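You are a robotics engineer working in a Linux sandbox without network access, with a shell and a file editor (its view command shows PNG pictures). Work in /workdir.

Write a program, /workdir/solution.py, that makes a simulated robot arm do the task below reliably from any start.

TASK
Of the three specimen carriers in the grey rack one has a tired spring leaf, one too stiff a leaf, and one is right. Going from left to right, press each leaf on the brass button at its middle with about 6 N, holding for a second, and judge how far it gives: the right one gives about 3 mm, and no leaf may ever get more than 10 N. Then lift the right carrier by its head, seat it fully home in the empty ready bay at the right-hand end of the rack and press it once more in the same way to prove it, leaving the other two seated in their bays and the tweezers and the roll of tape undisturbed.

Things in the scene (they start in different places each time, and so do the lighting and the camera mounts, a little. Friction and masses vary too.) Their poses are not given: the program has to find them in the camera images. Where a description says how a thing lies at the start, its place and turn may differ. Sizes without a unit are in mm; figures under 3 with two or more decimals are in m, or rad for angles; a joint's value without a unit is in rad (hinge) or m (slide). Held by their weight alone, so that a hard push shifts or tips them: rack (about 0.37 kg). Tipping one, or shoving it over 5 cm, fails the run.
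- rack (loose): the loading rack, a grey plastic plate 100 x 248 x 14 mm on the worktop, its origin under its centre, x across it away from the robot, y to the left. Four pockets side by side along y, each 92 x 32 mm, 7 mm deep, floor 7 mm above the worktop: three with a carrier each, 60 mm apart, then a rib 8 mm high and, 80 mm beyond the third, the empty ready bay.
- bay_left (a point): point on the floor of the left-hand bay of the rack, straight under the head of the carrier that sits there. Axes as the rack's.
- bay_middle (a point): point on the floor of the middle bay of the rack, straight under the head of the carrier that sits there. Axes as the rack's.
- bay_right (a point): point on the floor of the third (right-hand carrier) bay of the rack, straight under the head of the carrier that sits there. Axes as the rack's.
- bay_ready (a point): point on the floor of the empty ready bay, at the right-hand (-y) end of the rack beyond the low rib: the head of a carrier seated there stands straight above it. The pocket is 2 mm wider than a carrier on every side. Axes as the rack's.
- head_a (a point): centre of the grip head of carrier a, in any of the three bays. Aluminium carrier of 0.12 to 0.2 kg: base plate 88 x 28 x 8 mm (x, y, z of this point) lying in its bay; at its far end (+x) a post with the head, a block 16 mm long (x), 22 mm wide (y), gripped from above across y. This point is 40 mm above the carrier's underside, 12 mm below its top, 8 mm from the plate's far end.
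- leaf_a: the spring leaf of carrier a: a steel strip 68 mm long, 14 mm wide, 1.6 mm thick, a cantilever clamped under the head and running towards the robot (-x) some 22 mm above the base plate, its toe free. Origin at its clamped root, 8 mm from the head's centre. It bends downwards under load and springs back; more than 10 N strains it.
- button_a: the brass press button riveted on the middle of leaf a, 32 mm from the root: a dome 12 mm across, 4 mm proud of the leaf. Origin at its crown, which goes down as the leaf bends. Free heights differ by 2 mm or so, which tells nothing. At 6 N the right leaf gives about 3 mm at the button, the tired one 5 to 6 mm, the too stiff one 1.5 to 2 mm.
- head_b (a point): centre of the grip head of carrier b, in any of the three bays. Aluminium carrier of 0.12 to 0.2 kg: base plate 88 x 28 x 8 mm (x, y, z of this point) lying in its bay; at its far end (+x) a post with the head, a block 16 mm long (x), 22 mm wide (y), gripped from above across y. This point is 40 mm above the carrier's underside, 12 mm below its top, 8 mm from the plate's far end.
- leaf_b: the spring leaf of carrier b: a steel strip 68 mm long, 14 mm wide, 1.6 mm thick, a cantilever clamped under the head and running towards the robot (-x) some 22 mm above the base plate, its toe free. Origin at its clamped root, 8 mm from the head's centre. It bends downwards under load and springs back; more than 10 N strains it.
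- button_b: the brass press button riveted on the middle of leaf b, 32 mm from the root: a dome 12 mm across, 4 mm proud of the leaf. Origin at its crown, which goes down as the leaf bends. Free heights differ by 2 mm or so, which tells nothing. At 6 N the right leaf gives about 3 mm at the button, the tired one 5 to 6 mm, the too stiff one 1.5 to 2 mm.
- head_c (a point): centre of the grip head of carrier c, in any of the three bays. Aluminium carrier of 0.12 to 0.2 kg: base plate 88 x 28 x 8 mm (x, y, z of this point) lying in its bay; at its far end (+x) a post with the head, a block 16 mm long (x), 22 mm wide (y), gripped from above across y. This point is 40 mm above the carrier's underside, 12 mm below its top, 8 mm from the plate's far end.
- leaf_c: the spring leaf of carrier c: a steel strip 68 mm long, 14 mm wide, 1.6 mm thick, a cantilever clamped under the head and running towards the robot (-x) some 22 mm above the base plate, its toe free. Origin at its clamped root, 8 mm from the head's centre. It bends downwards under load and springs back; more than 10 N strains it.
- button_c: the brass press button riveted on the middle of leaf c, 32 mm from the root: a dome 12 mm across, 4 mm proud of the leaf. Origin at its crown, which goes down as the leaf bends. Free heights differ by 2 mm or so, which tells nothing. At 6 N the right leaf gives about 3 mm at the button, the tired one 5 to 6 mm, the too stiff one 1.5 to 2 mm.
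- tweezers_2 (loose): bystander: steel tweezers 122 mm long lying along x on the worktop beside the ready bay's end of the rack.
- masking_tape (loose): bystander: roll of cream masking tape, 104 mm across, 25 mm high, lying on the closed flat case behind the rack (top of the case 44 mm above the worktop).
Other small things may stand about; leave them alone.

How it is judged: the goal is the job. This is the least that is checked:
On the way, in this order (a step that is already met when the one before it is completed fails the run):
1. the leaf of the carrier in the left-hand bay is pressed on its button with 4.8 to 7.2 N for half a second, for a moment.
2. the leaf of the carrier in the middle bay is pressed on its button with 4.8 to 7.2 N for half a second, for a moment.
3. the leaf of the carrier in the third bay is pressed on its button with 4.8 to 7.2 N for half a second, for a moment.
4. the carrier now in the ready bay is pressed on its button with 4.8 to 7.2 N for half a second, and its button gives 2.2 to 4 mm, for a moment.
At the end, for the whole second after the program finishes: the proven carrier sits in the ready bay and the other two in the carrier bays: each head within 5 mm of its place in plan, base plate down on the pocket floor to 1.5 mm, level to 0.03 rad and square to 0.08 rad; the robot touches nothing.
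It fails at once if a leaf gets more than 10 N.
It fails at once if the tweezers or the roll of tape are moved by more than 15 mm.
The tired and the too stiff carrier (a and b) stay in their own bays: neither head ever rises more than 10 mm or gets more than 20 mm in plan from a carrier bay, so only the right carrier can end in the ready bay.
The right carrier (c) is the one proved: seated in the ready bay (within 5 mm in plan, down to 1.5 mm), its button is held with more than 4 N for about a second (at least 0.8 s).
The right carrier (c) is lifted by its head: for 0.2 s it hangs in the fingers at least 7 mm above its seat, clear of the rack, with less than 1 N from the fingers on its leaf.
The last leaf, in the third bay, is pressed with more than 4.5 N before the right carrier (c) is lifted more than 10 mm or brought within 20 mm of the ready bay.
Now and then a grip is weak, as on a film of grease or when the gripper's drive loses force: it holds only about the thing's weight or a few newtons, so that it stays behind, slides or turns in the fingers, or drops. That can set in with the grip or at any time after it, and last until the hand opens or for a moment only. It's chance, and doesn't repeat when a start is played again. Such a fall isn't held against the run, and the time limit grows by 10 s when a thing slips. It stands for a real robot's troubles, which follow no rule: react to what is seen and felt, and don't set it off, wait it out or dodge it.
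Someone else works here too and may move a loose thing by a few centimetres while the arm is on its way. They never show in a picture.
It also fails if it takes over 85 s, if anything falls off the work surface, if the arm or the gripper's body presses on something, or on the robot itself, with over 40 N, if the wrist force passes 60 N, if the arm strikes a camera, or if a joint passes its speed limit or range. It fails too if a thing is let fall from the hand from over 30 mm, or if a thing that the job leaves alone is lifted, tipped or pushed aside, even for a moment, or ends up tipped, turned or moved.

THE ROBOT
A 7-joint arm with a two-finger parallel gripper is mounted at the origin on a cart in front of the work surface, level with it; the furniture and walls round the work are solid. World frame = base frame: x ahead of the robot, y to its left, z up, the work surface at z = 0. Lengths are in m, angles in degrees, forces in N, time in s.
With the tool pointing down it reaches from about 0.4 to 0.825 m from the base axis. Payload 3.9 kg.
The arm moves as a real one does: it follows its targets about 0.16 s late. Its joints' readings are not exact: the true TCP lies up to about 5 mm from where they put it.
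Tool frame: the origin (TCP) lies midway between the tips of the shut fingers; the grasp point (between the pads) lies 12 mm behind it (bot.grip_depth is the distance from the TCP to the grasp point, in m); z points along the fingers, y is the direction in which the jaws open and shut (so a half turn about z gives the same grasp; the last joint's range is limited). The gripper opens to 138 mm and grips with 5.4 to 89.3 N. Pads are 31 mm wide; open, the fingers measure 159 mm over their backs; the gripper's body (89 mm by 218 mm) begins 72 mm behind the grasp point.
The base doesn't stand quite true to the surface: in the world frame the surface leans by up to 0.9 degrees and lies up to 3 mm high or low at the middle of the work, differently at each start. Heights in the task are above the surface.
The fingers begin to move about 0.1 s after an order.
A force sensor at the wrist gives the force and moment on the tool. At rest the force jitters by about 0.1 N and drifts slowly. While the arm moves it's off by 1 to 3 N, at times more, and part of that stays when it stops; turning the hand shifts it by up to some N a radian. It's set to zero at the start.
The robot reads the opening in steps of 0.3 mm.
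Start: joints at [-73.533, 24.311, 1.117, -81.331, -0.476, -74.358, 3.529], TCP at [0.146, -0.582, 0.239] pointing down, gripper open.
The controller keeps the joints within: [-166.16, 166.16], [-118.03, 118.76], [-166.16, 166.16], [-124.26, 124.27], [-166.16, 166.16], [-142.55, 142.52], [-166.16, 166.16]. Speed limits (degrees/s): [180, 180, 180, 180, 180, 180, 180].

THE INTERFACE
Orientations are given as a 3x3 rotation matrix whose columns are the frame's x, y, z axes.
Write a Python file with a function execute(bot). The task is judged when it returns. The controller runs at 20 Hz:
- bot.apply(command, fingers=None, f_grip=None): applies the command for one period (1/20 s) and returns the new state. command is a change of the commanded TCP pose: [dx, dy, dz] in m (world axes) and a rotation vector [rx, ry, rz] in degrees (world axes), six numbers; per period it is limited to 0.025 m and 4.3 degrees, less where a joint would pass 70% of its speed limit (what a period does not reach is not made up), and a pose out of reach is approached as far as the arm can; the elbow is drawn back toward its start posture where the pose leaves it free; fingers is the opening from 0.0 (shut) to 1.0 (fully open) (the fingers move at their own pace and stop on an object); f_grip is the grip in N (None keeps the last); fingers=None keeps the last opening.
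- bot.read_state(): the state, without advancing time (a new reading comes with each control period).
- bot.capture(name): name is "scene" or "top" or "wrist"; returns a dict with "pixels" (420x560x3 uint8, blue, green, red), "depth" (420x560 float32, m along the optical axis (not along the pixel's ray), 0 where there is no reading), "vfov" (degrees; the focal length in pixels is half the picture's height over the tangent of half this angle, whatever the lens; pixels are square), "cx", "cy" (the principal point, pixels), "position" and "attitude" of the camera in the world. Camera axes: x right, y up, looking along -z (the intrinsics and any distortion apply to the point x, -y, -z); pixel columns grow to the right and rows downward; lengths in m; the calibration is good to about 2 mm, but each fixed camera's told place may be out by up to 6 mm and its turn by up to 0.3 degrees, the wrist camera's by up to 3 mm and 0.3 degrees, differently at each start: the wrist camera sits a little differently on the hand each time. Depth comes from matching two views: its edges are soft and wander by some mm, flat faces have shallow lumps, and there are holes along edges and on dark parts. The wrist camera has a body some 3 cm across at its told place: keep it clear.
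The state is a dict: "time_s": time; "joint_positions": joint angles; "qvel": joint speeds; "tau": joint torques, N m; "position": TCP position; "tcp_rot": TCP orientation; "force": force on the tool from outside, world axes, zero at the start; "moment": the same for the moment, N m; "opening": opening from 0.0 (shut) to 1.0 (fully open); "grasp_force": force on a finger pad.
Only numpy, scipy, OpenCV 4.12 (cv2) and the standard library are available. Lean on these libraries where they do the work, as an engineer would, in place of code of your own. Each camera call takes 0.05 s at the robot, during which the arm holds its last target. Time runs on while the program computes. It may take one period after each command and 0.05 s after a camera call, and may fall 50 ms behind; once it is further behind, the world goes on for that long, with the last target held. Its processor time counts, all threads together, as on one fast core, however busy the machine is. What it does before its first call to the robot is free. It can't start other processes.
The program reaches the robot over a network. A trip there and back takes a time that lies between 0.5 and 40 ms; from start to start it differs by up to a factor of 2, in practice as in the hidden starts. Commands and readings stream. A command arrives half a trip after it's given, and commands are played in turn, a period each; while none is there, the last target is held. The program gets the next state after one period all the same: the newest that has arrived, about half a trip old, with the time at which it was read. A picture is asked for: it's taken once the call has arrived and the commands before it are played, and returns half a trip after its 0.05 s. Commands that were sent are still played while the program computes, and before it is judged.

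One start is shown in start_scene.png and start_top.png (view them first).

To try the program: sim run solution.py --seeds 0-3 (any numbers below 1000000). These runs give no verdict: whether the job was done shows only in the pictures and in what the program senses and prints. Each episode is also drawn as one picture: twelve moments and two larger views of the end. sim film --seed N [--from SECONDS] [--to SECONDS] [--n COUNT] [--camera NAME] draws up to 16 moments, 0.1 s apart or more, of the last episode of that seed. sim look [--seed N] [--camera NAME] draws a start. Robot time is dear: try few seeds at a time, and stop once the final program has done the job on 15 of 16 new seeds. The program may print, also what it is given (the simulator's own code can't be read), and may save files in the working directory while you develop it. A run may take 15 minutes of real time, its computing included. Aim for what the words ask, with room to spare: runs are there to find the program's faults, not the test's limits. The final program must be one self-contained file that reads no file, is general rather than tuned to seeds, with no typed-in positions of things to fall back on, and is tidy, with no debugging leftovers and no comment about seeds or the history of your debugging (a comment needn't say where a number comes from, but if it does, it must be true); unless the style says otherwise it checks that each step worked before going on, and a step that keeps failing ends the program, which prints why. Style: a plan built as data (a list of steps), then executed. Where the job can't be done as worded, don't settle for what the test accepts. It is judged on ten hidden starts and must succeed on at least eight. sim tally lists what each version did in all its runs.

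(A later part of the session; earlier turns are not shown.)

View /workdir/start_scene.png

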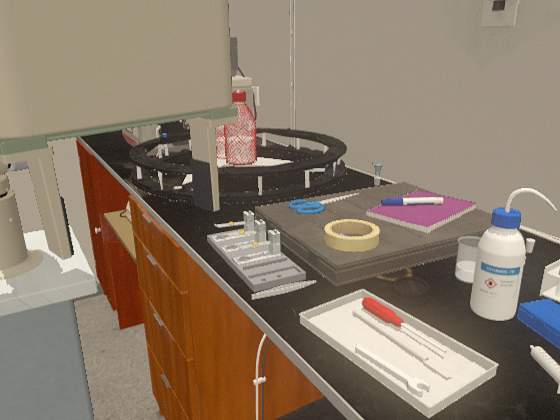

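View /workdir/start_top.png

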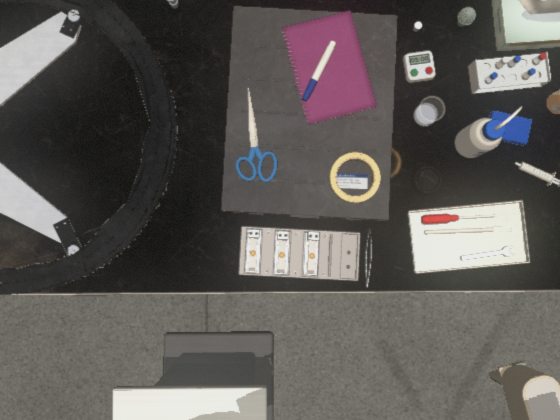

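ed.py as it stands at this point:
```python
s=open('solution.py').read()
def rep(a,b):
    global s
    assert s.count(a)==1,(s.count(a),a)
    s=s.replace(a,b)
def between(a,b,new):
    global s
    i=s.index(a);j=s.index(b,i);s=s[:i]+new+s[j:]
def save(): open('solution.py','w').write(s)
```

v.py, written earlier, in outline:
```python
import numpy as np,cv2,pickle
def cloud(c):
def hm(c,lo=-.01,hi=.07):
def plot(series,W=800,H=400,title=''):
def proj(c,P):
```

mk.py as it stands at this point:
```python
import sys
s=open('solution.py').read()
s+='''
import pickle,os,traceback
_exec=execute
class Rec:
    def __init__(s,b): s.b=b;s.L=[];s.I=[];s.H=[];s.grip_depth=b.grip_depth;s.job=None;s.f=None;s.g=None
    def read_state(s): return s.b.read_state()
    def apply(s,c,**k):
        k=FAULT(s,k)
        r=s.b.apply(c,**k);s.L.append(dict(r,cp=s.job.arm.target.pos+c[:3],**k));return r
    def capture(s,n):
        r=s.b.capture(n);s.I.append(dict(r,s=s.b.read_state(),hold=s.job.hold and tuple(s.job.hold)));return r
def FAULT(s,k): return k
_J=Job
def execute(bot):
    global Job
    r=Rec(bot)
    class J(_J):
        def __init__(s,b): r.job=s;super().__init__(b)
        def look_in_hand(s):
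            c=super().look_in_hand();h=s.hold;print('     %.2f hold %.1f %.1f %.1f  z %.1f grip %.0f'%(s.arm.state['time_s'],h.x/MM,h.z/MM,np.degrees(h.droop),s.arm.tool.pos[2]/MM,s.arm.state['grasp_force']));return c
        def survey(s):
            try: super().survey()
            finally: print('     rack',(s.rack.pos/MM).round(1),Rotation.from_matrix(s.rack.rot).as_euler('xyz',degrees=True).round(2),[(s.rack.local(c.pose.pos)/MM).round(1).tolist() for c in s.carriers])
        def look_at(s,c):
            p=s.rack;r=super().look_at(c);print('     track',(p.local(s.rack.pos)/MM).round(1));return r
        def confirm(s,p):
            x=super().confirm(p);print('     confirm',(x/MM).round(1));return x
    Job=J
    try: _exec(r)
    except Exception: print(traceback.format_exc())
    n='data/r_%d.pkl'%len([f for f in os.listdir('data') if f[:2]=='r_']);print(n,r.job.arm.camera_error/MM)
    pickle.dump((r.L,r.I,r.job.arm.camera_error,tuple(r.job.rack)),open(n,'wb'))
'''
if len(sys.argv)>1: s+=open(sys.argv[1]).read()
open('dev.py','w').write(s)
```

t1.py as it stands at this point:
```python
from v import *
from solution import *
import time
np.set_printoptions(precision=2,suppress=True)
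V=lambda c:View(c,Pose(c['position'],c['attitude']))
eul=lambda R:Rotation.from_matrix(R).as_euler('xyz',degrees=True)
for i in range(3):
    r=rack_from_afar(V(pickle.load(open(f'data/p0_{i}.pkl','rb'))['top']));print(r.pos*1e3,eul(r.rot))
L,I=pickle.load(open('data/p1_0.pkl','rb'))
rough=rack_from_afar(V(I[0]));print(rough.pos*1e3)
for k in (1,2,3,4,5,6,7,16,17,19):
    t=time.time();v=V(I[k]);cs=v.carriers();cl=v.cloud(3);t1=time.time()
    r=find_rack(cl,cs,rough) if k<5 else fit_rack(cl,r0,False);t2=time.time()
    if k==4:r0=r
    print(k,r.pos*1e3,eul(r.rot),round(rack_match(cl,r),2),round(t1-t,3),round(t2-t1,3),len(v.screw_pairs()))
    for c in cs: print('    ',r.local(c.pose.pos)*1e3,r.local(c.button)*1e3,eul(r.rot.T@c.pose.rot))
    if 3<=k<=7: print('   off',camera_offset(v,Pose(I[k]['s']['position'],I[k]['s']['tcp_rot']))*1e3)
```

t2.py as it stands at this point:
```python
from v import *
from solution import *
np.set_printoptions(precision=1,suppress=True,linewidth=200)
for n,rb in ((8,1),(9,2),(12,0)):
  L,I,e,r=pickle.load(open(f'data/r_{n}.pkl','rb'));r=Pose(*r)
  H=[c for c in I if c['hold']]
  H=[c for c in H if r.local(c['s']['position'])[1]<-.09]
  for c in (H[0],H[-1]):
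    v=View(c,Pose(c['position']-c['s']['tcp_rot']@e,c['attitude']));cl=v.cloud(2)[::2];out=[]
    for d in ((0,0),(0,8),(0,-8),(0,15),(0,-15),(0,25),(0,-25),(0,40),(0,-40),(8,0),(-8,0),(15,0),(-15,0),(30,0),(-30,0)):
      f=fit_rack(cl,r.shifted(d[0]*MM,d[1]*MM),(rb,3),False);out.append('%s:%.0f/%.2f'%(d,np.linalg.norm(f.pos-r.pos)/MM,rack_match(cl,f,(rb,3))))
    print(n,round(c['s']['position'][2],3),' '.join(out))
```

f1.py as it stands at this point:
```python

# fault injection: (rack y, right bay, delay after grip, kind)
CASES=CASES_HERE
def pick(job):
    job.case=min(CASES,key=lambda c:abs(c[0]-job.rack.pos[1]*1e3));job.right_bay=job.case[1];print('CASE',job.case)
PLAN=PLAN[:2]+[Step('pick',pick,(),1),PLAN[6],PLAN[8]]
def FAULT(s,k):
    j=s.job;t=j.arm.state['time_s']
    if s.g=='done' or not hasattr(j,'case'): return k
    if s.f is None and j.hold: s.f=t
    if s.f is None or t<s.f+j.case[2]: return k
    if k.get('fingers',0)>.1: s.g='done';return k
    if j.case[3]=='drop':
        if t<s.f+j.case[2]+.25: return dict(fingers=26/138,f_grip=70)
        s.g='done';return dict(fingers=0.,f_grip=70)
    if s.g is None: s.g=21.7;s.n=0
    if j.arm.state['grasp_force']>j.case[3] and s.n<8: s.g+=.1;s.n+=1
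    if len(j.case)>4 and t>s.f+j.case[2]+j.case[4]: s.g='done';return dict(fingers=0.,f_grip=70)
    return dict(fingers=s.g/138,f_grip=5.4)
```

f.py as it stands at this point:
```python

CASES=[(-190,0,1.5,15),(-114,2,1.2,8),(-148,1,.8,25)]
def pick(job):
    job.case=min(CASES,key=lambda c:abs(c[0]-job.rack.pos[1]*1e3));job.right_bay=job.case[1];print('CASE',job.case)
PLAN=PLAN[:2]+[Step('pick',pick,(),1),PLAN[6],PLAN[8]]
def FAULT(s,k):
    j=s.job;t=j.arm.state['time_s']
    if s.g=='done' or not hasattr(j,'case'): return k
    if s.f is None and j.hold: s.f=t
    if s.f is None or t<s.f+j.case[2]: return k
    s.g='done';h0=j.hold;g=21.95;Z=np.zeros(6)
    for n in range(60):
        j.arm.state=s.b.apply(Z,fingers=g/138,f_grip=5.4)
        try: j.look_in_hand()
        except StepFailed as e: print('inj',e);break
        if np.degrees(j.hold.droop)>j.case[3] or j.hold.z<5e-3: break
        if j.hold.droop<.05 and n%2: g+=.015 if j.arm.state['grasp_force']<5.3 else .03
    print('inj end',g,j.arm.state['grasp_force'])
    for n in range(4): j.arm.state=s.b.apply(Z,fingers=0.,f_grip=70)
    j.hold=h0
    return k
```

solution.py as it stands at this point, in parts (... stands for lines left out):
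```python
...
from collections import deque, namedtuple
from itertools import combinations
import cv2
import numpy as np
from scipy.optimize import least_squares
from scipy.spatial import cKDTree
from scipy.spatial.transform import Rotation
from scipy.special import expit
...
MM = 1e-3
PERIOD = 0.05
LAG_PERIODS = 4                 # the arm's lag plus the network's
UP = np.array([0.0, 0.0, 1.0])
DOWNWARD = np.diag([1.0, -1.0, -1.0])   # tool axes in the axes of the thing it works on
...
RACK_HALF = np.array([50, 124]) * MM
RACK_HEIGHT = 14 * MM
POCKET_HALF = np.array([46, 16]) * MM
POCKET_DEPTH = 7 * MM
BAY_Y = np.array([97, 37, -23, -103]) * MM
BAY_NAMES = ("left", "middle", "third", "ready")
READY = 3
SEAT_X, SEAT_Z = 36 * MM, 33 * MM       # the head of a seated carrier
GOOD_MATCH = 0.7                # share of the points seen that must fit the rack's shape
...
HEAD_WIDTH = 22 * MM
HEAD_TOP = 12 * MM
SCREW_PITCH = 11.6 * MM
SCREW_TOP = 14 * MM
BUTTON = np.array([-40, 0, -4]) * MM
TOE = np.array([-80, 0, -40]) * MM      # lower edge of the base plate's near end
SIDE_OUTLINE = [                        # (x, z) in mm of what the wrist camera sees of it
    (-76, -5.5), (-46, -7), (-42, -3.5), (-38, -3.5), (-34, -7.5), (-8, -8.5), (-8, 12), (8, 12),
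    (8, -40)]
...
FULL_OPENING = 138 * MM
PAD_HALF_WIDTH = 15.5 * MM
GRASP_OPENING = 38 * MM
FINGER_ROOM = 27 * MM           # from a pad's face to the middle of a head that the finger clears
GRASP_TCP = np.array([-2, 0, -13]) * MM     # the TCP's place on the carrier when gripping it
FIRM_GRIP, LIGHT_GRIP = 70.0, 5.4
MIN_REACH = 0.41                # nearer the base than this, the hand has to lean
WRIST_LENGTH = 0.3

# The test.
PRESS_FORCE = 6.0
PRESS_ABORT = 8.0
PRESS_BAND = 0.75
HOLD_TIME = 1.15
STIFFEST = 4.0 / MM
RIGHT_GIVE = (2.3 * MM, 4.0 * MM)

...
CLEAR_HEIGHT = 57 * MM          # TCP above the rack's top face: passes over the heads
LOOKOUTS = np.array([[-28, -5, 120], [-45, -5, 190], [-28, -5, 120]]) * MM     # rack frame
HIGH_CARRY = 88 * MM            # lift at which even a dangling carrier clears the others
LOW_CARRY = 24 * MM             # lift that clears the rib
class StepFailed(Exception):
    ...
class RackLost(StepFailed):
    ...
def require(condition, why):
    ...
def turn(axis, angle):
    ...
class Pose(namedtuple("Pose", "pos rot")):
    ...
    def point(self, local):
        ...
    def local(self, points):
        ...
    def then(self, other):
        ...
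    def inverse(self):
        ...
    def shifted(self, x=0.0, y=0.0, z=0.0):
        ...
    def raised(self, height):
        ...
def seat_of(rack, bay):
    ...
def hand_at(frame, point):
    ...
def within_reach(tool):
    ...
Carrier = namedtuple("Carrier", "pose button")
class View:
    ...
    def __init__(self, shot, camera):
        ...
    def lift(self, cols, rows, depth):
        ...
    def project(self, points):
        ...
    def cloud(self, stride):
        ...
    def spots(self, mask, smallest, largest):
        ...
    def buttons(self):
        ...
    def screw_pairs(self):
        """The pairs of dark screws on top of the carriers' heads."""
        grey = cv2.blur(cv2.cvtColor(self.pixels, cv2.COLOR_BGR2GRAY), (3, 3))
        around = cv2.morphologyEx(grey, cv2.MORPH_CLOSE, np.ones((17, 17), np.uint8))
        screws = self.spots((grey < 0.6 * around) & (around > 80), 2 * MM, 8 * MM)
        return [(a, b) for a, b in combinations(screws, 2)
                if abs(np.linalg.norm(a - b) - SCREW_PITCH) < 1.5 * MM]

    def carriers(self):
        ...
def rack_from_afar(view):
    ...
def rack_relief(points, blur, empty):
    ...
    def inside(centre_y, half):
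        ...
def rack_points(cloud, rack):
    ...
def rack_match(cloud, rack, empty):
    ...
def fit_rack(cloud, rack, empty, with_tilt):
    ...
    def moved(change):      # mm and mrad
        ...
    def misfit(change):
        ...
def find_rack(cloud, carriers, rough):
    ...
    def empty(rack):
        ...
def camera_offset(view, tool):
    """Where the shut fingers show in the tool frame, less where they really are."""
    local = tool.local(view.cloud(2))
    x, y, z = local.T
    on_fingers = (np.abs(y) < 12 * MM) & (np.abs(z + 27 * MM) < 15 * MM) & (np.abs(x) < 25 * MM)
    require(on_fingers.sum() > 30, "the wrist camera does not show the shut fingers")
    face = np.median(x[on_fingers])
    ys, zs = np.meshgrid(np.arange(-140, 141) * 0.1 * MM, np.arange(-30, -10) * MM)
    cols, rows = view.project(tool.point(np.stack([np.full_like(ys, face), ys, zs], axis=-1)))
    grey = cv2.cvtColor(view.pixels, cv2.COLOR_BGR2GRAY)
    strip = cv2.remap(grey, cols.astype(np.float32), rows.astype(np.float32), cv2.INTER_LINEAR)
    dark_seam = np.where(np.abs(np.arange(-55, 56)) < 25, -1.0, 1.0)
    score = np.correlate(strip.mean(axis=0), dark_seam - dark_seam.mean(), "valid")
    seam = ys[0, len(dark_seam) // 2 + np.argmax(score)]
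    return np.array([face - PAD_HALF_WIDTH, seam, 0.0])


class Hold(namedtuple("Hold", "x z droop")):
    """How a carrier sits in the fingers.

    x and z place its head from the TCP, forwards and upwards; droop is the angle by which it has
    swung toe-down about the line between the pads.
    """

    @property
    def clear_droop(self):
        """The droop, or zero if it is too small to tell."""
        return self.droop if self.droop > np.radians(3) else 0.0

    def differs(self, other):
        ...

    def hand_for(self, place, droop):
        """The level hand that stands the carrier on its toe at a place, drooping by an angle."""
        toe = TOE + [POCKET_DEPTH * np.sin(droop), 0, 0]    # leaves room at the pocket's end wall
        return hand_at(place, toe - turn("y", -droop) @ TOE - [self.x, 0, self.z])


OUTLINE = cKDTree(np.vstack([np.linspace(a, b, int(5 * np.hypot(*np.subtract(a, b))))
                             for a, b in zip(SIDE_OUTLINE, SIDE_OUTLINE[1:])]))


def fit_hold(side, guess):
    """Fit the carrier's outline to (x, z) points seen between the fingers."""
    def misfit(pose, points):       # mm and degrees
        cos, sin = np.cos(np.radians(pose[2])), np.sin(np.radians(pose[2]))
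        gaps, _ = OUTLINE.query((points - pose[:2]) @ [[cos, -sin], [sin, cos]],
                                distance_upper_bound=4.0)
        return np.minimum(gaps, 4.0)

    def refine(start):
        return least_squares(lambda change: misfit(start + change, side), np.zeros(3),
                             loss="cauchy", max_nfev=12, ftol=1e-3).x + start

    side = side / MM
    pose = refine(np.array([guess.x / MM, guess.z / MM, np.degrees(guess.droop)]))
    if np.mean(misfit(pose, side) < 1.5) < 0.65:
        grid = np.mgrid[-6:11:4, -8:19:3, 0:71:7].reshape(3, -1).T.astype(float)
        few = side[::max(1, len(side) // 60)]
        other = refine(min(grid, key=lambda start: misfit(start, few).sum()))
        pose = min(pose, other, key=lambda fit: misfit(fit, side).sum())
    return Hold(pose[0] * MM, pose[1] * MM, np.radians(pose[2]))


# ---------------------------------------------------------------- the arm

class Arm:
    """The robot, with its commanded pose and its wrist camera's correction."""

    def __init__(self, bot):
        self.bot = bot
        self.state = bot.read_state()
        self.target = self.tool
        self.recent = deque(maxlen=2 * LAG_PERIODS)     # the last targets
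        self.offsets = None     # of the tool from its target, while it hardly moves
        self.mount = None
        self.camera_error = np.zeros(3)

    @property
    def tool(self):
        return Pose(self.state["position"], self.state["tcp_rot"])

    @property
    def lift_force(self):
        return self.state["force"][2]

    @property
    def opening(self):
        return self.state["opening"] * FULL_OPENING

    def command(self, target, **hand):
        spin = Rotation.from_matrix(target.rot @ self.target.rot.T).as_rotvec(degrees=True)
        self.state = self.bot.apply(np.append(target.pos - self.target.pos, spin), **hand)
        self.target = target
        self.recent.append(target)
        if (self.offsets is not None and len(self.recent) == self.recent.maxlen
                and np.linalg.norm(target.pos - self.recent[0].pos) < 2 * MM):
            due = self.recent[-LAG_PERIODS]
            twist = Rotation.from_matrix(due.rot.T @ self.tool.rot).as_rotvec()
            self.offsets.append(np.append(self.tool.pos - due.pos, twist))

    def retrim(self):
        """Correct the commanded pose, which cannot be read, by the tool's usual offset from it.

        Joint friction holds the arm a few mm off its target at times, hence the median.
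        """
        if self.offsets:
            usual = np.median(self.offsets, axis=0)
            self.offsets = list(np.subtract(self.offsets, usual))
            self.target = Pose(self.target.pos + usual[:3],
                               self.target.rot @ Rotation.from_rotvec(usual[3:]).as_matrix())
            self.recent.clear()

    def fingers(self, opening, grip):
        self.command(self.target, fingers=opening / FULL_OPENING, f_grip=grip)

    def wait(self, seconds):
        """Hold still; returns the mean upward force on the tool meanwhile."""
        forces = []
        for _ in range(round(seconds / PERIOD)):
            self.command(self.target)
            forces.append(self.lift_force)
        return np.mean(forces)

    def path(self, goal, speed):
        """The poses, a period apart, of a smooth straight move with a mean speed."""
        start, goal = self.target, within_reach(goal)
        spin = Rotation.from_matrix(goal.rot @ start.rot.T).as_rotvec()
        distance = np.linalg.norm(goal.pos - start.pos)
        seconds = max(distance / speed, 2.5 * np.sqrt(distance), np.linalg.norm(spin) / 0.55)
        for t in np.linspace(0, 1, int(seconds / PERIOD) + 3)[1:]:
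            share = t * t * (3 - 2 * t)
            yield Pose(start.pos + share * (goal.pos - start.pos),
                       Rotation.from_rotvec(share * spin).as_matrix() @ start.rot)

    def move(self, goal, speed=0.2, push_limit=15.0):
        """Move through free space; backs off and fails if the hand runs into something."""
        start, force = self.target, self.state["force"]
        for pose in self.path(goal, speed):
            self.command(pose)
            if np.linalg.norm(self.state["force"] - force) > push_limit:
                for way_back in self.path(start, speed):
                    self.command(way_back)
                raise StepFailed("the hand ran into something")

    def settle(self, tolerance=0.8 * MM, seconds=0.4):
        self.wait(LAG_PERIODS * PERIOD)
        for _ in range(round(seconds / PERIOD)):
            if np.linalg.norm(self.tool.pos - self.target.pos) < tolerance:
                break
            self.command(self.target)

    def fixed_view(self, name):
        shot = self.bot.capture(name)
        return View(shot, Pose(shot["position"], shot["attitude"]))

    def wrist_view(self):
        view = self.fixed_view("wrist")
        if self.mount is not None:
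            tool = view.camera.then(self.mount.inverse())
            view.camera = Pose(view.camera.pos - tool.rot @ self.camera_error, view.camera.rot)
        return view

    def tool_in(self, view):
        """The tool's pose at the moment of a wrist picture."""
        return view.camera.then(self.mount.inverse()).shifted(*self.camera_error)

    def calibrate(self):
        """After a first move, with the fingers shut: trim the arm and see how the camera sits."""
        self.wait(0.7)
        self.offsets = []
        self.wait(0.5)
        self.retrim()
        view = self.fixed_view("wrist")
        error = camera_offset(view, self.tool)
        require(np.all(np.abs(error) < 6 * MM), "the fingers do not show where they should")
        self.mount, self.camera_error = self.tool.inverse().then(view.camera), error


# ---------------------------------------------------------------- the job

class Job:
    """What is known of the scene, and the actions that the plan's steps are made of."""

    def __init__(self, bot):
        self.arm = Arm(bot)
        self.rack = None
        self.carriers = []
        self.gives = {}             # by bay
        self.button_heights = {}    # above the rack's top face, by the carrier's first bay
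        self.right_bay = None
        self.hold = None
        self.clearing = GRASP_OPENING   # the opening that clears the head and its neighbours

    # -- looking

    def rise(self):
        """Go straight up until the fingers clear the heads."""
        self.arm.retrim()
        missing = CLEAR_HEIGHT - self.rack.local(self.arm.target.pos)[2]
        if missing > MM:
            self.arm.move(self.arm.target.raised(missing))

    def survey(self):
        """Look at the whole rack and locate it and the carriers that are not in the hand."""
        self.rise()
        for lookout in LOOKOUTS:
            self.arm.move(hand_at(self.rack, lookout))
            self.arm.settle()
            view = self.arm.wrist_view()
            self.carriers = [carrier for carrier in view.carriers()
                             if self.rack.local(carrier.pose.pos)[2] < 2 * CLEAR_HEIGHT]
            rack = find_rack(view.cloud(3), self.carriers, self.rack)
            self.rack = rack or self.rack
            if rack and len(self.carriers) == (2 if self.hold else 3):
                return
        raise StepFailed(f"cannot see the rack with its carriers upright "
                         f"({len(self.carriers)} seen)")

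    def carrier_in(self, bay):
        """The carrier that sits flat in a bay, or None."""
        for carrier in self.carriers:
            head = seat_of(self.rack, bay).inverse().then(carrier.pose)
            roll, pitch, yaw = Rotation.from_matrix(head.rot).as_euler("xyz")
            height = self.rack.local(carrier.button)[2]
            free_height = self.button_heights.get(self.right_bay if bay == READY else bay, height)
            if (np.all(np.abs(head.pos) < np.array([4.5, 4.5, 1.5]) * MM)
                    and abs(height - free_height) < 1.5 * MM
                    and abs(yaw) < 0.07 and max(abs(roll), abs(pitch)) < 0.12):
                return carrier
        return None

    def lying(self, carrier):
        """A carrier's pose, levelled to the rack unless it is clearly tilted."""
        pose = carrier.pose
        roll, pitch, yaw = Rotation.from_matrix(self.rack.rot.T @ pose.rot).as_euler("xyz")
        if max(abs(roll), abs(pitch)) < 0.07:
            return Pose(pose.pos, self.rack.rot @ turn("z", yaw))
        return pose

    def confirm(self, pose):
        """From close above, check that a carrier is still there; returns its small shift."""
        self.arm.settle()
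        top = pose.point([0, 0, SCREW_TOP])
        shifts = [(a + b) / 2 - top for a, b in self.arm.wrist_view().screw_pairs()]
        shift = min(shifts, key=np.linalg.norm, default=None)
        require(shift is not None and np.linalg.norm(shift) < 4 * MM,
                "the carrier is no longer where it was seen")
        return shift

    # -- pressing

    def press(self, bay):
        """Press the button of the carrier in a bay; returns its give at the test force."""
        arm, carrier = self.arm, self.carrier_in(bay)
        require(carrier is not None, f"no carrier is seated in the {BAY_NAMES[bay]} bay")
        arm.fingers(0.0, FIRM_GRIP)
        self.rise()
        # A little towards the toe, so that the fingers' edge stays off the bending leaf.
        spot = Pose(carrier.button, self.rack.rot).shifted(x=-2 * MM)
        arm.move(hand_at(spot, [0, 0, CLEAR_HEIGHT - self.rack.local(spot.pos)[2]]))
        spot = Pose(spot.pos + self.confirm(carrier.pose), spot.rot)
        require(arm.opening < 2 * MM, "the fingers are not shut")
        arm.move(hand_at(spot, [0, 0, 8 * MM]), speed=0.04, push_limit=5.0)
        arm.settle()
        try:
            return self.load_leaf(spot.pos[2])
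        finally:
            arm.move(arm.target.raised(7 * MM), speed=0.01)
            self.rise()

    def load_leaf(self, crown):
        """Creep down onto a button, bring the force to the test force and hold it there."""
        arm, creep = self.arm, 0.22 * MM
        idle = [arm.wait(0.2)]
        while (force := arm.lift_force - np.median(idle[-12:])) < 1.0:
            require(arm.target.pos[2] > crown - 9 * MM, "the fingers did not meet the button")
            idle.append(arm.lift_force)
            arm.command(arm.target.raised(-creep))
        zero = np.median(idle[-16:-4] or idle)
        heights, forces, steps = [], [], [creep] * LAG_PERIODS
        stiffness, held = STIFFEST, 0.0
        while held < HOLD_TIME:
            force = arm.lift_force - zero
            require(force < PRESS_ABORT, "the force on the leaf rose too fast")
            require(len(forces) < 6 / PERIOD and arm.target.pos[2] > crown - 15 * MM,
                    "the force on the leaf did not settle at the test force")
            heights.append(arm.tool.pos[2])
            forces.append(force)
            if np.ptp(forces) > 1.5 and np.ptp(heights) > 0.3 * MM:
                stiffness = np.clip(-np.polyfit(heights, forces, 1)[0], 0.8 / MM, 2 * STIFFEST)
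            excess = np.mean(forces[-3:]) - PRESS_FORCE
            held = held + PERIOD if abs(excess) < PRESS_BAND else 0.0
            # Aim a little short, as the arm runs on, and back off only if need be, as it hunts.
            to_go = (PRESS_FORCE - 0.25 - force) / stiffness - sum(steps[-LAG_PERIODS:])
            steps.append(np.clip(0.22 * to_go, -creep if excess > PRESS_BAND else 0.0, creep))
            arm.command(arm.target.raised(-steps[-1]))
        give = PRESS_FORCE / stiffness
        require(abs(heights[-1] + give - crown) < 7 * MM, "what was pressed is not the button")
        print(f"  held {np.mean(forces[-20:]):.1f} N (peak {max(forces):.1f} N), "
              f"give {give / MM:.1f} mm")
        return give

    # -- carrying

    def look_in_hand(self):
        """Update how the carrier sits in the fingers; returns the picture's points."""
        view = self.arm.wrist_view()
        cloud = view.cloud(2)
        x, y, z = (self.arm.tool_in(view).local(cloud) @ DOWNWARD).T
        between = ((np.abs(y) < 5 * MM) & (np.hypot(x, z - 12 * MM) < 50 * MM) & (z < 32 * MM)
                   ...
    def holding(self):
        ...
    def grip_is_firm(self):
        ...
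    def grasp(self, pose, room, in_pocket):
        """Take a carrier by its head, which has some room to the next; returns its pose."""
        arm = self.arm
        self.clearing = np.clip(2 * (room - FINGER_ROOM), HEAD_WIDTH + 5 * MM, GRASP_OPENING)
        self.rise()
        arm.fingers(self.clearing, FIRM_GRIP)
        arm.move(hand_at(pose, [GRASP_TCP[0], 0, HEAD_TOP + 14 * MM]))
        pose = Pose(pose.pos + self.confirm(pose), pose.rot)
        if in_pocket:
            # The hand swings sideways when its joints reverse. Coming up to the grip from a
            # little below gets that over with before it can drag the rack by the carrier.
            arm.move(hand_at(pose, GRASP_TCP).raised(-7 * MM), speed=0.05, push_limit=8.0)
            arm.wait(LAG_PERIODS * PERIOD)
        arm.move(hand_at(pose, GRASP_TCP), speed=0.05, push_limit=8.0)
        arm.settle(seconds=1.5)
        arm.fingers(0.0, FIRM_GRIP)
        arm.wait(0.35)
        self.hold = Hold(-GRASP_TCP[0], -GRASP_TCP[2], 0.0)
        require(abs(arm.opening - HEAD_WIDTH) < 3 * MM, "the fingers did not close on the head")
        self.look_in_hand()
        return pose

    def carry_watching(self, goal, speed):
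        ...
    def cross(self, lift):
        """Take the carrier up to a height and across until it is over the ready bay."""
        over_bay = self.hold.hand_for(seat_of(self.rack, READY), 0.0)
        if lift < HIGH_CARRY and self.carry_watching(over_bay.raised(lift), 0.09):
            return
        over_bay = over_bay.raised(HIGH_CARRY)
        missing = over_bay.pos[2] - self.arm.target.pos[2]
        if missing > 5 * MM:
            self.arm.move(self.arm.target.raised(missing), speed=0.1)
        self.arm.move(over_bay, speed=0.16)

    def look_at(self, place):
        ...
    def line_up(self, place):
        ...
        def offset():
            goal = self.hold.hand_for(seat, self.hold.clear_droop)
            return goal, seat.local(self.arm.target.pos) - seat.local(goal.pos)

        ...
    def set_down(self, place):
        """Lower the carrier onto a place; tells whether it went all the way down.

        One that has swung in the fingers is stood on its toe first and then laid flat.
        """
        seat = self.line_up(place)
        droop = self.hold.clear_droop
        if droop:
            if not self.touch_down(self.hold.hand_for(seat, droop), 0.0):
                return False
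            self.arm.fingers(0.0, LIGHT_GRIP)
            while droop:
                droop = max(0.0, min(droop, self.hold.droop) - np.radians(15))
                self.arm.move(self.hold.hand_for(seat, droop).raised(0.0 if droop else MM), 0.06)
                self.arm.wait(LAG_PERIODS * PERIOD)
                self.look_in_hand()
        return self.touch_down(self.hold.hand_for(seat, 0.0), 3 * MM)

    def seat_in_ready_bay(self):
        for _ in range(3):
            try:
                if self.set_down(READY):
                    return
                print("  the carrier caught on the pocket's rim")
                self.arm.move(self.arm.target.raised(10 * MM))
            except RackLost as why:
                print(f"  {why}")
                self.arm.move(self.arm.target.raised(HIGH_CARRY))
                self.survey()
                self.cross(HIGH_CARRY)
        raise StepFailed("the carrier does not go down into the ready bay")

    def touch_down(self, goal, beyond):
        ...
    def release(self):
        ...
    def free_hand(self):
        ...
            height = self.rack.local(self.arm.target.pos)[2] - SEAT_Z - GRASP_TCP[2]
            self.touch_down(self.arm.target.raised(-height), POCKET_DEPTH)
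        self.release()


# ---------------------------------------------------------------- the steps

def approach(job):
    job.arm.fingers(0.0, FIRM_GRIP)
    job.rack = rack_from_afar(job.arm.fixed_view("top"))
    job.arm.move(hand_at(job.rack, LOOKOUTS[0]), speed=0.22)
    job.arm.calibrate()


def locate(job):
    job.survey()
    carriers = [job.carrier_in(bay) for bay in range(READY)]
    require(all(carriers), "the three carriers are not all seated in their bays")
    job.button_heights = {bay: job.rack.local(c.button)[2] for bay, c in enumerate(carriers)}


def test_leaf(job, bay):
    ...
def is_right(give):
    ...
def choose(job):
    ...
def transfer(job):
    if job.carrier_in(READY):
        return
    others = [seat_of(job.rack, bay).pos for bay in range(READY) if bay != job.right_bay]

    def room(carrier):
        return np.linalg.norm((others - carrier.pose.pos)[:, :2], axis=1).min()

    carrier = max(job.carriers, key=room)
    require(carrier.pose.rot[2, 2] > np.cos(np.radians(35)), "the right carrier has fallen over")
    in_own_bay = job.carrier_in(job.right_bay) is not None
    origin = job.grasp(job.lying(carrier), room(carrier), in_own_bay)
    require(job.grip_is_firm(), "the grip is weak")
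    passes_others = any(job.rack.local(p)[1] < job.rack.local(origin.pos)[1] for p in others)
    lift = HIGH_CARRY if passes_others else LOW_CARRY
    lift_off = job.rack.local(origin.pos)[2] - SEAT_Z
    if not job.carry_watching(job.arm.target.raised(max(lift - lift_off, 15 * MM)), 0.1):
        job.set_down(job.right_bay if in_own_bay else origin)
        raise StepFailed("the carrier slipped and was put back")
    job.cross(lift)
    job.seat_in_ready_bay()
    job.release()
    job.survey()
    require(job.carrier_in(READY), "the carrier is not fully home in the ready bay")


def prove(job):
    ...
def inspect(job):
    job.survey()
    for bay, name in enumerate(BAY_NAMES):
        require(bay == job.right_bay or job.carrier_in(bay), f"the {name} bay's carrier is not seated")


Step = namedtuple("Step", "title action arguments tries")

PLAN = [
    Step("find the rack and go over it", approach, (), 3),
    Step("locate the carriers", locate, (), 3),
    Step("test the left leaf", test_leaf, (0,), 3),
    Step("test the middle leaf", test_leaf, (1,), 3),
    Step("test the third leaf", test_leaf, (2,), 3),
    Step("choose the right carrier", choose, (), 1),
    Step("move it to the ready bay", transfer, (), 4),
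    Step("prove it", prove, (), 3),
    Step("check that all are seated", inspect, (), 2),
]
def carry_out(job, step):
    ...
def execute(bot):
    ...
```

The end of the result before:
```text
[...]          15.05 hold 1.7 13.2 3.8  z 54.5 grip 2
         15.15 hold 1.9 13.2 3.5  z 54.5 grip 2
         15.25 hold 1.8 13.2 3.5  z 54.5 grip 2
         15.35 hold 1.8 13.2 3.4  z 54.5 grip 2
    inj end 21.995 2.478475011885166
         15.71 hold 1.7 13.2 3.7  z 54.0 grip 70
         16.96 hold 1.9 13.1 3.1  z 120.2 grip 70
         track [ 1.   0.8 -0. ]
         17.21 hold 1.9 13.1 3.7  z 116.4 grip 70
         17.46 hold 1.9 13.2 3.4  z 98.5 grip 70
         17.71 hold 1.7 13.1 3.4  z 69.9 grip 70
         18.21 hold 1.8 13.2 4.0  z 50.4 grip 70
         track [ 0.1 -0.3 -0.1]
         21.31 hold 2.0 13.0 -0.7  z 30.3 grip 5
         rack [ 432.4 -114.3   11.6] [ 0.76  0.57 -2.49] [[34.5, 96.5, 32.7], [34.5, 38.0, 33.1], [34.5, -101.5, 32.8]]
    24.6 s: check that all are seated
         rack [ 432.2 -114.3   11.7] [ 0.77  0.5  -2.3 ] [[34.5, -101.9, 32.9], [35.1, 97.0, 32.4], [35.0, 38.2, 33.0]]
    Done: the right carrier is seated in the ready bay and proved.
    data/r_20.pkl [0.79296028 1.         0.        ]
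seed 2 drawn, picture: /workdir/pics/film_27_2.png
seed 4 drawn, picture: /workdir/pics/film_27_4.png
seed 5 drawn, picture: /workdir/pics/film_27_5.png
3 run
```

```bash
cd /workdir; rm data/r_{0,1,2,3,4,5,6,7,20,22}.pkl; python3 - <<'E'
import pickle,numpy as np
L,I,e,r=pickle.load(open('/workdir/data/r_21.pkl','rb'))
for l in L:
    if 'fingers' in l or 24.3<l['time_s']<25.4: print(round(l['time_s'],2),round(l['opening']*138,1),round(l['grasp_force'],2),l.get('fingers'),l.get('f_grip'),l['force'].round(1))
E
```

```text
0.05 137.9 0.0 0.0 70.0 [-1.1 -1.1 -0.2]
4.53 0.6 0.0 0.27536231884057966 70.0 [-0.5  0.6 -1. ]
7.92 38.1 0.0 0.0 70.0 [-1.   0.5 -1.4]
15.9 22.1 5.4 0.0 5.4 [-0.9  0.9 -2.1]
19.0 22.1 5.4 0.27536231884057966 5.4 [-3.8  2.4  8.2]
21.87 38.1 0.0 0.27536231884057966 70.0 [-0.7  0.4 -1.1]
24.32 38.1 0.0 None None [-0.8  0.3 -1.2]
24.37 38.1 0.0 0.0 70.0 [-0.7  0.4 -1.1]
24.42 38.1 0.0 None None [-0.8  0.3 -1. ]
24.47 32.0 0.0 None None [-0.7  0.3 -1. ]
24.52 21.8 62.19 None None [-1.  -0.4 -0.6]
24.57 21.8 69.89 None None [-0.8  0.5 -0.7]
24.62 21.8 69.9 None None [-0.8  0.3 -0.6]
24.67 21.8 69.9 None None [-0.9  0.2 -0.4]
24.72 21.8 52.39 None None [-0.9  0.2 -0.5]
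24.82 22.1 5.8 None None [-0.9  0.2 -0.6]
24.92 22.1 5.43 None None [-0.9  0.1 -0.6]
24.97 22.1 5.42 None None [-1.   0.2 -0.5]
25.02 22.1 5.42 None None [-1.   0.2 -0.5]
25.07 22.1 5.42 None None [-1.1  0.1 -0.5]
25.12 22.1 5.42 None None [-0.9  0.1 -0.6]
25.17 22.1 5.42 None None [-0.9  0.  -0.6]
25.22 22.1 5.42 None None [-0.9  0.2 -0.6]
25.27 22.1 5.42 None None [-0.9  0.1 -0.4]
25.32 22.1 5.42 None None [-1.1  0.  -0.7]
25.37 22.1 5.42 None None [-1.1  0.1 -0.6]
30.32 22.1 5.4 0.27536231884057966 5.4 [-0.7  0.5 -0.3]
```

```bash
cd /workdir; python3 - <<'E'
from ed import *
between("    @property\n    def clear_droop","OUTLINE = cKDTree",'''    @property
    def swing(self):
        """The droop if it is too large for a lean of the hand to make up, or else zero."""
        return self.droop if self.droop > np.radians(5) else 0.0

    def differs(self, other):
        return (np.hypot(self.x - other.x, self.z - other.z) > 2 * MM
                or abs(self.droop - other.droop) > np.radians(4))

    def hand_for(self, place, swing=0.0):
        """The hand's pose that has the carrier flat on a place, or on its toe at an angle."""
        lean = 0.0
        if not swing and not self.swing and abs(self.droop) > np.radians(1.5):
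            lean = max(self.droop, np.radians(-12))
        # A steep toe needs room at the pocket's end wall.
        toe = TOE + [max(8 * np.sin(swing) - 2.5, -0.3) * MM, 0, 0]
        head = place.then(Pose(toe - turn("y", -swing) @ TOE, turn("y", lean)))
        return hand_at(head, [-self.x, 0, -self.z])


''')
rep("self.hold.hand_for(seat, self.hold.clear_droop)","self.hold.hand_for(seat, self.hold.swing)")
between("        droop = self.hold.clear_droop","    def seat_in_ready_bay",'''        swing = self.hold.swing
        if swing:
            if not self.touch_down(self.hold.hand_for(seat, swing), 0.0):
                return False
            self.arm.fingers(0.0, LIGHT_GRIP)
            while swing:
                swing = 0.55 * min(swing, self.hold.droop)
                swing = swing if swing > np.radians(5) else 0.0
                self.arm.move(self.hold.hand_for(seat, swing), speed=0.06)
                self.arm.settle()
                self.look_in_hand()
        return self.touch_down(self.hold.hand_for(seat), 3 * MM)

''')
rep("self.hold.hand_for(seat_of(self.rack, READY), 0.0)","self.hold.hand_for(seat_of(self.rack, READY))")
between("        roll, pitch, yaw = Rotation.from_matrix(self.rack.rot.T","    def confirm",'''        roll, pitch, yaw = Rotation.from_matrix(self.rack.rot.T @ pose.rot).as_euler("xyz")
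        tilt = [np.clip(angle, -0.33, 0.33) if abs(angle) > 0.07 else 0.0 for angle in (roll, pitch)]
        return Pose(pose.pos, self.rack.rot @ turn("xyz", [*tilt, yaw]))

''')
rep('''"""A carrier's pose, levelled to the rack unless it is clearly tilted."""''','''"""A carrier's pose for gripping: level unless clearly tilted, and never tilted far."""''')
rep("np.radians(35)","np.radians(40)")
rep("np.ones((17, 17), np.uint8)","np.ones((23, 23), np.uint8)")
rep('''        self.arm.settle()
        top = pose.point''','''        top = pose.point''')
rep("np.linalg.norm(shift) < 4 * MM","np.linalg.norm(shift) < 5 * MM")
rep('''        spot = Pose(spot.pos + self.confirm(carrier.pose), spot.rot)
''','''        arm.settle()
        spot = Pose(spot.pos + self.confirm(carrier.pose), spot.rot)
''')
rep('''        try:
            return self.load_leaf(spot.pos[2])
''','''        try:
            self.confirm(carrier.pose)
            give = self.load_leaf(spot.pos[2])
            self.confirm(carrier.pose)
            return give
''')
rep('''        pose = Pose(pose.pos + self.confirm(pose), pose.rot)
''','''        arm.settle()
        pose = Pose(pose.pos + self.confirm(pose), pose.rot)
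''')
rep("arm.wait(0.35)","arm.wait(0.45)")
between("    def load_leaf","    # -- carrying",'''    def load_leaf(self, crown):
        """Creep down onto a button, bring the force to the test force and hold it there."""
        arm, creep = self.arm, 0.22 * MM
        idle = [arm.wait(0.2)]
        while arm.lift_force - np.median(idle[-12:]) < TOUCH_FORCE:
            require(arm.target.pos[2] > crown - 9 * MM, "the fingers did not meet the button")
            idle.append(arm.lift_force)
            arm.command(arm.target.raised(-creep))
        zero = np.median(idle[-16:-4] or idle)
        heights, forces, steps = [], [], [creep] * LAG_PERIODS
        stiffness, held = STIFFEST, 0.0
        while held < HOLD_TIME:
            force = arm.lift_force - zero
            require(force < PRESS_ABORT, "the force on the leaf rose too far")
            require(len(steps) < 6 / PERIOD and arm.target.pos[2] > crown - 15 * MM,
                    "the force on the leaf did not settle at the test force")
            if force < TOUCH_FORCE:
                heights, forces = [], []
            heights.append(arm.tool.pos[2])
            forces.append(force)
            if np.ptp(forces) > 1.5 and np.ptp(heights) > 0.3 * MM:
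                stiffness = np.clip(-np.polyfit(heights, forces, 1)[0], 0.8 / MM, 2 * STIFFEST)
            excess = np.mean(forces[-3:]) - PRESS_FORCE
            held = held + PERIOD if abs(excess) < PRESS_BAND else 0.0
            # Aim a little short, as the arm runs on, and back off only if need be, as it hunts.
            to_go = (PRESS_FORCE - 0.2 - force) / stiffness - sum(steps[-LAG_PERIODS:])
            steps.append(np.clip(0.22 * to_go, -creep if excess > PRESS_BAND else 0.0, creep))
            arm.command(arm.target.raised(-steps[-1]))
        give = PRESS_FORCE / stiffness
        require(abs(heights[-1] + give - crown) < 7 * MM, "what was pressed is not the button")
        print(f"  held {np.mean(forces[-20:]):.1f} N (peak {max(forces):.1f} N), "
              f"give {give / MM:.1f} mm")
        return give

''')
rep("PRESS_FORCE = 6.0","TOUCH_FORCE = 1.0\nPRESS_FORCE = 6.0")
rep('''    require(job.grip_is_firm(), "the grip is weak")
''','''    if not job.grip_is_firm():
        job.release()
        raise StepFailed("the grip was weak")
''')
rep('''        raise StepFailed("the carrier slipped and was put back")''','''        job.release()
        raise StepFailed("the grip gave way, so the carrier was put back")''')
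between("def approach(job):","def locate",'''def spot_rack(job):
    job.arm.fingers(0.0, FIRM_GRIP)
    job.rack = rack_from_afar(job.arm.fixed_view("top"))


def approach(job):
    job.arm.move(hand_at(job.rack, LOOKOUTS[0]), speed=0.22)
    job.arm.calibrate()


''')
rep('''    Step("find the rack and go over it", approach, (), 3),
''','''    Step("spot the rack", spot_rack, (), 3),
    Step("go over the rack", approach, (), 3),
''')
rep('transfer, (), 4)','transfer, (), 5)')
save()
E
python3 - <<'E'
from v import *
from solution import *
L,I=pickle.load(open('data/p1_0.pkl','rb'))
print([(k,len(View(I[k],Pose(I[k]['position'],I[k]['attitude'])).screw_pairs())) for k in (1,2,4,6,7,8,10,11,13,14,16,17)])
for n in range(8,20):
  L,I,e,r=pickle.load(open(f'data/r_{n}.pkl','rb'));r=Pose(*r)
  V=[View(c,Pose(c['position'],c['attitude'])) for c in I if not c['hold']]
  print(n,((rack_from_afar(V[0]).pos-r.pos)*1e3).round(),[(len(v.screw_pairs()),len(v.carriers())) for v in V[1:]])
E
sed -i 's/pickle.dump((r.L,r.I,/pickle.dump((r.L,[c for c in r.I if not c["hold"]][:24],/' mk.py
sed -i 's/PLAN\[:2\]/PLAN[:3]/; s/PLAN\[6\],PLAN\[8\]/PLAN[7],PLAN[9]/; s/range(60)/range(25)/' f1.py f2.py
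sed "s/CASES_HERE/[(-190,0,1.5,20),(-196,0,3.0,38),(-148,1,1.5,38)]/" f2.py | sed 's/j.hold.z<5e-3/j.hold.z<8e-3/' > f.py; python3 mk.py f.py; sim run dev.py --seeds 2,4,6 | grep -v -e confirm -e 'grip [345]$'
```

```text
[(1, 3), (2, 3), (4, 3), (6, 3), (7, 3), (8, 2), (10, 3), (11, 3), (13, 2), (14, 2), (16, 3), (17, 2)]
8 [-3.  5. -1.] [(3, 3), (3, 3), (3, 2), (3, 2), (2, 1), (3, 1), (3, 3), (2, 1), (3, 3)]
9 [-0.  4.  2.] [(3, 3), (3, 3), (3, 2), (4, 3), (2, 1), (3, 1), (3, 3), (1, 0), (3, 3)]
10 [ 3.  1. -0.] [(3, 3), (3, 3), (3, 2), (3, 2), (2, 1), (3, 2), (3, 3), (2, 1), (3, 3)]
11 [ 2. -2. -4.] [(3, 3), (3, 3), (3, 2), (3, 2), (2, 1), (3, 2), (3, 3), (2, 1), (3, 3)]
12 [-1.  1. -0.] [(3, 3), (3, 3), (3, 2), (3, 2), (2, 1), (3, 2), (3, 3), (3, 1), (3, 3)]
13 [-5.  2.  6.] [(3, 3), (3, 3), (3, 3), (3, 2), (3, 2), (2, 1), (3, 1), (3, 3), (2, 1), (3, 3)]
14 [7. 5. 1.] [(3, 3), (3, 3), (3, 2), (3, 2), (2, 1), (2, 1), (3, 3), (2, 1), (3, 3), (1, 0), (3, 3)]
15 [2. 5. 1.] [(3, 3), (3, 3), (3, 2), (3, 2), (2, 1), (3, 2), (3, 3), (3, 2), (3, 3), (2, 1), (3, 3)]
16 [ 2. -6.  4.] [(3, 3), (3, 3), (3, 3), (2, 2), (2, 2), (2, 2), (2, 2), (2, 2), (2, 2), (2, 2), (2, 2), (2, 2)]
17 [-2.  9.  1.] [(3, 3), (3, 3), (3, 1), (3, 3), (3, 1), (3, 3), (3, 3)]
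18 [5. 5. 3.] [(3, 3), (3, 3), (3, 2), (2, 2), (2, 2), (2, 2), (2, 2), (2, 2), (2, 2), (2, 2), (2, 2), (2, 2)]
19 [ 7.  4. -1.] [(3, 3), (3, 3), (3, 1), (3, 3), (2, 1), (3, 3), (2, 1), (4, 3), (4, 3)]
seed 2: ran (35.92 s, 0.41 s of it while the program computed)
  peaks (forces smoothed over 0.04 s; joint_speed as a share of its limit): {'wrist_N': 9.16, 'joint_speed': 0.15}
  printed:
    0.0 s: spot the rack
    0.1 s: go over the rack
    3.8 s: locate the carriers
         rack [ 428.2 -190.6   10.7] [ 0.59  0.4  -3.7 ] [[35.4, 97.3, 32.9], [34.9, 37.4, 33.2], [35.7, -22.5, 33.2]]
    4.3 s: pick
    CASE (-190, 0, 1.5, 20)
    4.3 s: move it to the ready bay
         8.38 hold 1.5 13.3 -0.0  z 32.2 grip 70
         8.62 hold 1.8 13.4 -0.2  z 33.1 grip 70
         8.88 hold 1.6 13.3 0.0  z 47.5 grip 70
         9.12 hold 1.6 13.3 -0.1  z 73.0 grip 70
         9.38 hold 1.7 13.2 -0.2  z 99.0 grip 70
         10.54 hold 1.7 13.0 4.7  z 119.3 grip 2
         10.64 hold 1.6 12.7 9.5  z 119.1 grip 2
         10.74 hold 1.7 12.0 18.0  z 119.2 grip 2
         10.84 hold 1.7 11.8 20.7  z 119.5 grip 2
    inj end 22.01 1.989309269702062
         12.14 hold 1.8 11.8 20.5  z 117.2 grip 70
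         track [ 0.7  0.2 -0. ]
         12.39 hold 1.7 11.7 20.4  z 116.2 grip 70
         12.65 hold 1.6 11.7 20.5  z 100.8 grip 70
         12.90 hold 1.7 11.6 20.2  z 79.9 grip 70
         13.20 hold 1.7 11.8 20.7  z 72.7 grip 70
         track [-0.1 -0.1 -0. ]
         rack [ 426.4 -190.1   10.7] [ 0.53  0.37 -4.97] [[35.2, 36.8, 33.1], [35.6, -23.1, 33.0], [38.4, -103.3, 39.6]]
      failed at 22.9 s: the carrier is not fully home in the ready bay
         rack [ 426.  -190.4   10.8] [ 0.51  0.31 -5.  ] [[38.9, -103.3, 39.4], [35.6, 36.6, 33.0], [35.9, -22.9, 32.8]]
         26.71 hold 1.9 13.3 0.4  z 35.6 grip 70
         26.96 hold 1.8 13.4 0.5  z 35.6 grip 70
         27.21 hold 1.9 13.5 1.2  z 42.2 grip 70
         27.47 hold 1.9 13.3 0.6  z 53.1 grip 70
         27.57 hold 1.7 13.5 0.7  z 56.3 grip 70
         track [ 1.2  0.4 -0.2]
         27.82 hold 1.8 13.4 0.6  z 53.2 grip 70
         28.57 hold 1.7 13.4 0.7  z 45.6 grip 70
         track [-0.2 -0.3 -0.1]
         rack [ 426.4 -190.4   10.7] [ 0.51  0.44 -4.95] [[34.9, 36.7, 32.8], [35.5, -22.9, 32.9], [34.8, -103.8, 33.0]]
    33.6 s: check that all are seated
         rack [ 426.2 -190.5   10.7] [ 0.49  0.38 -4.99] [[35.2, 36.6, 33.0], [35.6, -22.5, 32.8], [35.1, -103.6, 33.1]]
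    Done: the right carrier is seated in the ready bay and proved.
    data/r_13.pkl [-3.9276855  0.6        0.       ]
seed 4: ran (23.95 s, 0.3 s of it while the program computed)
  peaks (forces smoothed over 0.04 s; joint_speed as a share of its limit): {'wrist_N': 7.1, 'joint_speed': 0.16}
  printed:
    0.0 s: spot the rack
    0.1 s: go over the rack
    3.8 s: locate the carriers
         rack [ 435.3 -147.7   15. ] [-0.02  1.02 -3.6 ] [[35.2, 95.9, 32.6], [35.8, 36.4, 32.7], [35.5, -22.0, 32.6]]
    4.3 s: pick
    CASE (-148, 1, 1.5, 38)
    4.3 s: move it to the ready bay
         8.57 hold 2.1 13.2 -0.8  z 34.3 grip 70
         8.82 hold 1.9 13.2 -0.1  z 35.2 grip 70
         9.07 hold 1.9 13.2 -0.1  z 49.8 grip 70
         9.32 hold 2.0 13.2 -0.2  z 75.4 grip 70
         9.57 hold 1.9 13.2 -0.7  z 101.7 grip 70
         10.94 hold 1.5 12.4 11.1  z 122.4 grip 2
         11.14 hold 1.5 12.5 10.9  z 122.4 grip 2
         11.24 hold 1.5 12.4 11.1  z 122.4 grip 2
         11.34 hold 1.5 12.4 11.5  z 122.5 grip 2
         11.44 hold 1.4 12.5 11.4  z 122.5 grip 2
         11.54 hold 1.5 12.5 11.0  z 122.5 grip 2
         11.65 hold 1.6 12.5 10.9  z 122.5 grip 2
         11.75 hold 1.6 12.5 11.4  z 122.5 grip 2
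         11.85 hold 1.5 12.5 11.0  z 122.2 grip 2
         11.95 hold 1.6 12.3 11.0  z 122.2 grip 2
         12.05 hold 1.6 12.4 10.9  z 122.2 grip 2
         12.15 hold 1.5 12.5 10.9  z 122.2 grip 2
         12.25 hold 1.6 12.5 11.2  z 122.2 grip 2
         12.36 hold 1.5 12.5 10.8  z 122.2 grip 2
         12.46 hold 1.5 12.4 10.8  z 122.2 grip 2
         12.56 hold 1.5 12.3 11.1  z 122.2 grip 2
    inj end 21.995 2.487612906843424
         13.51 hold 1.5 12.4 11.0  z 122.7 grip 70
         track [ 0.5 -0.3  0.1]
         13.76 hold 1.7 12.3 10.9  z 120.8 grip 70
         14.01 hold 1.7 12.3 10.8  z 104.3 grip 70
         14.26 hold 1.6 12.4 11.0  z 78.9 grip 70
         14.62 hold 1.5 12.4 10.9  z 66.3 grip 70
         track [ 0.1  0.3 -0.2]
         rack [ 434.6 -147.7   15. ] [-0.12  1.07 -4.05] [[35.7, 95.8, 32.4], [36.4, -102.1, 32.7], [35.5, -22.2, 32.9]]
    22.1 s: check that all are seated
         rack [ 434.3 -148.    15. ] [-0.11  1.04 -4.16] [[36.9, -101.9, 32.5], [35.9, 96.7, 32.7], [35.9, -21.6, 32.8]]
    Done: the right carrier is seated in the ready bay and proved.
    data/r_13.pkl [-0.62831944  0.2         0.        ]
seed 6: ran (37.96 s, 0.41 s of it while the program computed)
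  peaks (forces smoothed over 0.04 s; joint_speed as a share of its limit): {'wrist_N': 10.25, 'joint_speed': 0.14}
  printed:
    0.0 s: spot the rack
    0.1 s: go over the rack
    3.9 s: locate the carriers
         rack [ 427.4 -196.2   17.8] [ 0.43  1.09 -1.29] [[36.7, 97.0, 32.6], [36.1, 36.7, 32.7], [34.8, -21.8, 32.9]]
    4.4 s: pick
    CASE (-196, 0, 3.0, 38)
    4.4 s: move it to the ready bay
         8.71 hold 2.1 13.1 -1.2  z 38.0 grip 70
         8.97 hold 2.0 13.1 -1.0  z 39.0 grip 70
         9.22 hold 1.9 13.3 -0.6  z 53.5 grip 70
         9.47 hold 2.1 13.1 -1.1  z 79.1 grip 70
         9.72 hold 2.1 13.1 -1.2  z 105.2 grip 70
         11.27 hold 2.0 13.2 -0.6  z 126.0 grip 70
         track [0.6 0.4 0.3]
         11.52 hold 1.9 13.1 -0.7  z 122.9 grip 70
         12.47 hold 2.0 12.9 2.0  z 92.0 grip 2
         12.57 hold 2.4 11.9 14.8  z 91.9 grip 2
         12.68 hold 3.0 10.8 28.8  z 91.8 grip 1
         12.78 hold 3.2 10.0 34.6  z 91.8 grip 1
         12.88 hold 3.3 10.0 34.4  z 91.7 grip 1
         12.97 hold 3.3 10.0 34.5  z 91.7 grip 1
         13.08 hold 3.3 10.1 34.3  z 91.7 grip 1
         13.18 hold 3.2 10.0 34.5  z 91.6 grip 1
         13.28 hold 3.4 9.9 34.3  z 91.6 grip 1
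         13.38 hold 3.3 9.9 34.3  z 91.5 grip 1
         13.48 hold 3.2 10.0 34.4  z 91.5 grip 1
         13.58 hold 3.3 10.0 34.5  z 91.5 grip 1
         13.68 hold 3.3 9.9 34.5  z 91.4 grip 1
         13.78 hold 3.3 10.0 34.3  z 91.4 grip 1
         13.88 hold 3.2 9.9 34.4  z 91.3 grip 1
         13.99 hold 3.2 10.0 34.3  z 91.3 grip 1
         14.09 hold 3.2 10.0 34.4  z 91.2 grip 1
         14.19 hold 3.2 10.0 34.4  z 91.2 grip 1
    inj end 22.025000000000002 1.4469050339539535
         14.49 hold 3.0 10.1 34.6  z 91.1 grip 70
         15.14 hold 3.2 10.0 34.7  z 85.3 grip 70
         track [0.3 0.2 0.1]
         15.39 hold 3.3 9.9 34.4  z 83.7 grip 70
         15.64 hold 3.3 9.9 34.4  z 82.1 grip 70
         16.19 hold 3.3 10.0 34.4  z 85.6 grip 70
         track [-0.2 -0.7 -0.1]
         rack [ 425.2 -196.4   17.8] [ 0.25  1.1  -3.24] [[36.1, 36.6, 32.6], [41.0, -102.0, 39.3], [35.2, -22.0, 32.8]]
      failed at 25.1 s: the carrier is not fully home in the ready bay
         rack [ 425.1 -196.5   17.9] [ 0.25  1.03 -3.25] [[41.2, -101.9, 39.3], [36.2, 36.7, 32.7], [35.3, -22.3, 32.9]]
         29.01 hold 3.0 13.5 4.1  z 43.2 grip 70
         29.26 hold 3.1 13.5 4.1  z 43.2 grip 70
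         29.51 hold 3.3 13.4 3.9  z 49.4 grip 70
         29.76 hold 3.2 13.4 3.9  z 59.5 grip 70
         29.92 hold 3.3 13.3 3.7  z 63.6 grip 70
         track [ 1.1 -0.1  0.2]
         30.17 hold 3.3 13.5 4.0  z 60.3 grip 70
         30.92 hold 3.2 13.4 3.7  z 53.9 grip 70
         track [ 0.1  0.3 -0. ]
         rack [ 425.4 -196.4   17.9] [ 0.25  1.14 -3.12] [[36.1, 35.8, 32.8], [35.3, -102.9, 32.6], [35.1, -22.1, 33.0]]
    36.1 s: check that all are seated
         rack [ 424.8 -196.4   17.9] [ 0.22  1.06 -3.09] [[36.8, 36.3, 32.8], [35.9, -102.4, 32.6], [35.6, -22.0, 32.9]]
    Done: the right carrier is seated in the ready bay and proved.
    data/r_13.pkl [-1.63835577  1.          0.        ]
seed 2 drawn, picture: /workdir/pics/film_30_2.png
seed 4 drawn, picture: /workdir/pics/film_30_4.png
seed 6 drawn, picture: /workdir/pics/film_30_6.png
3 run
```

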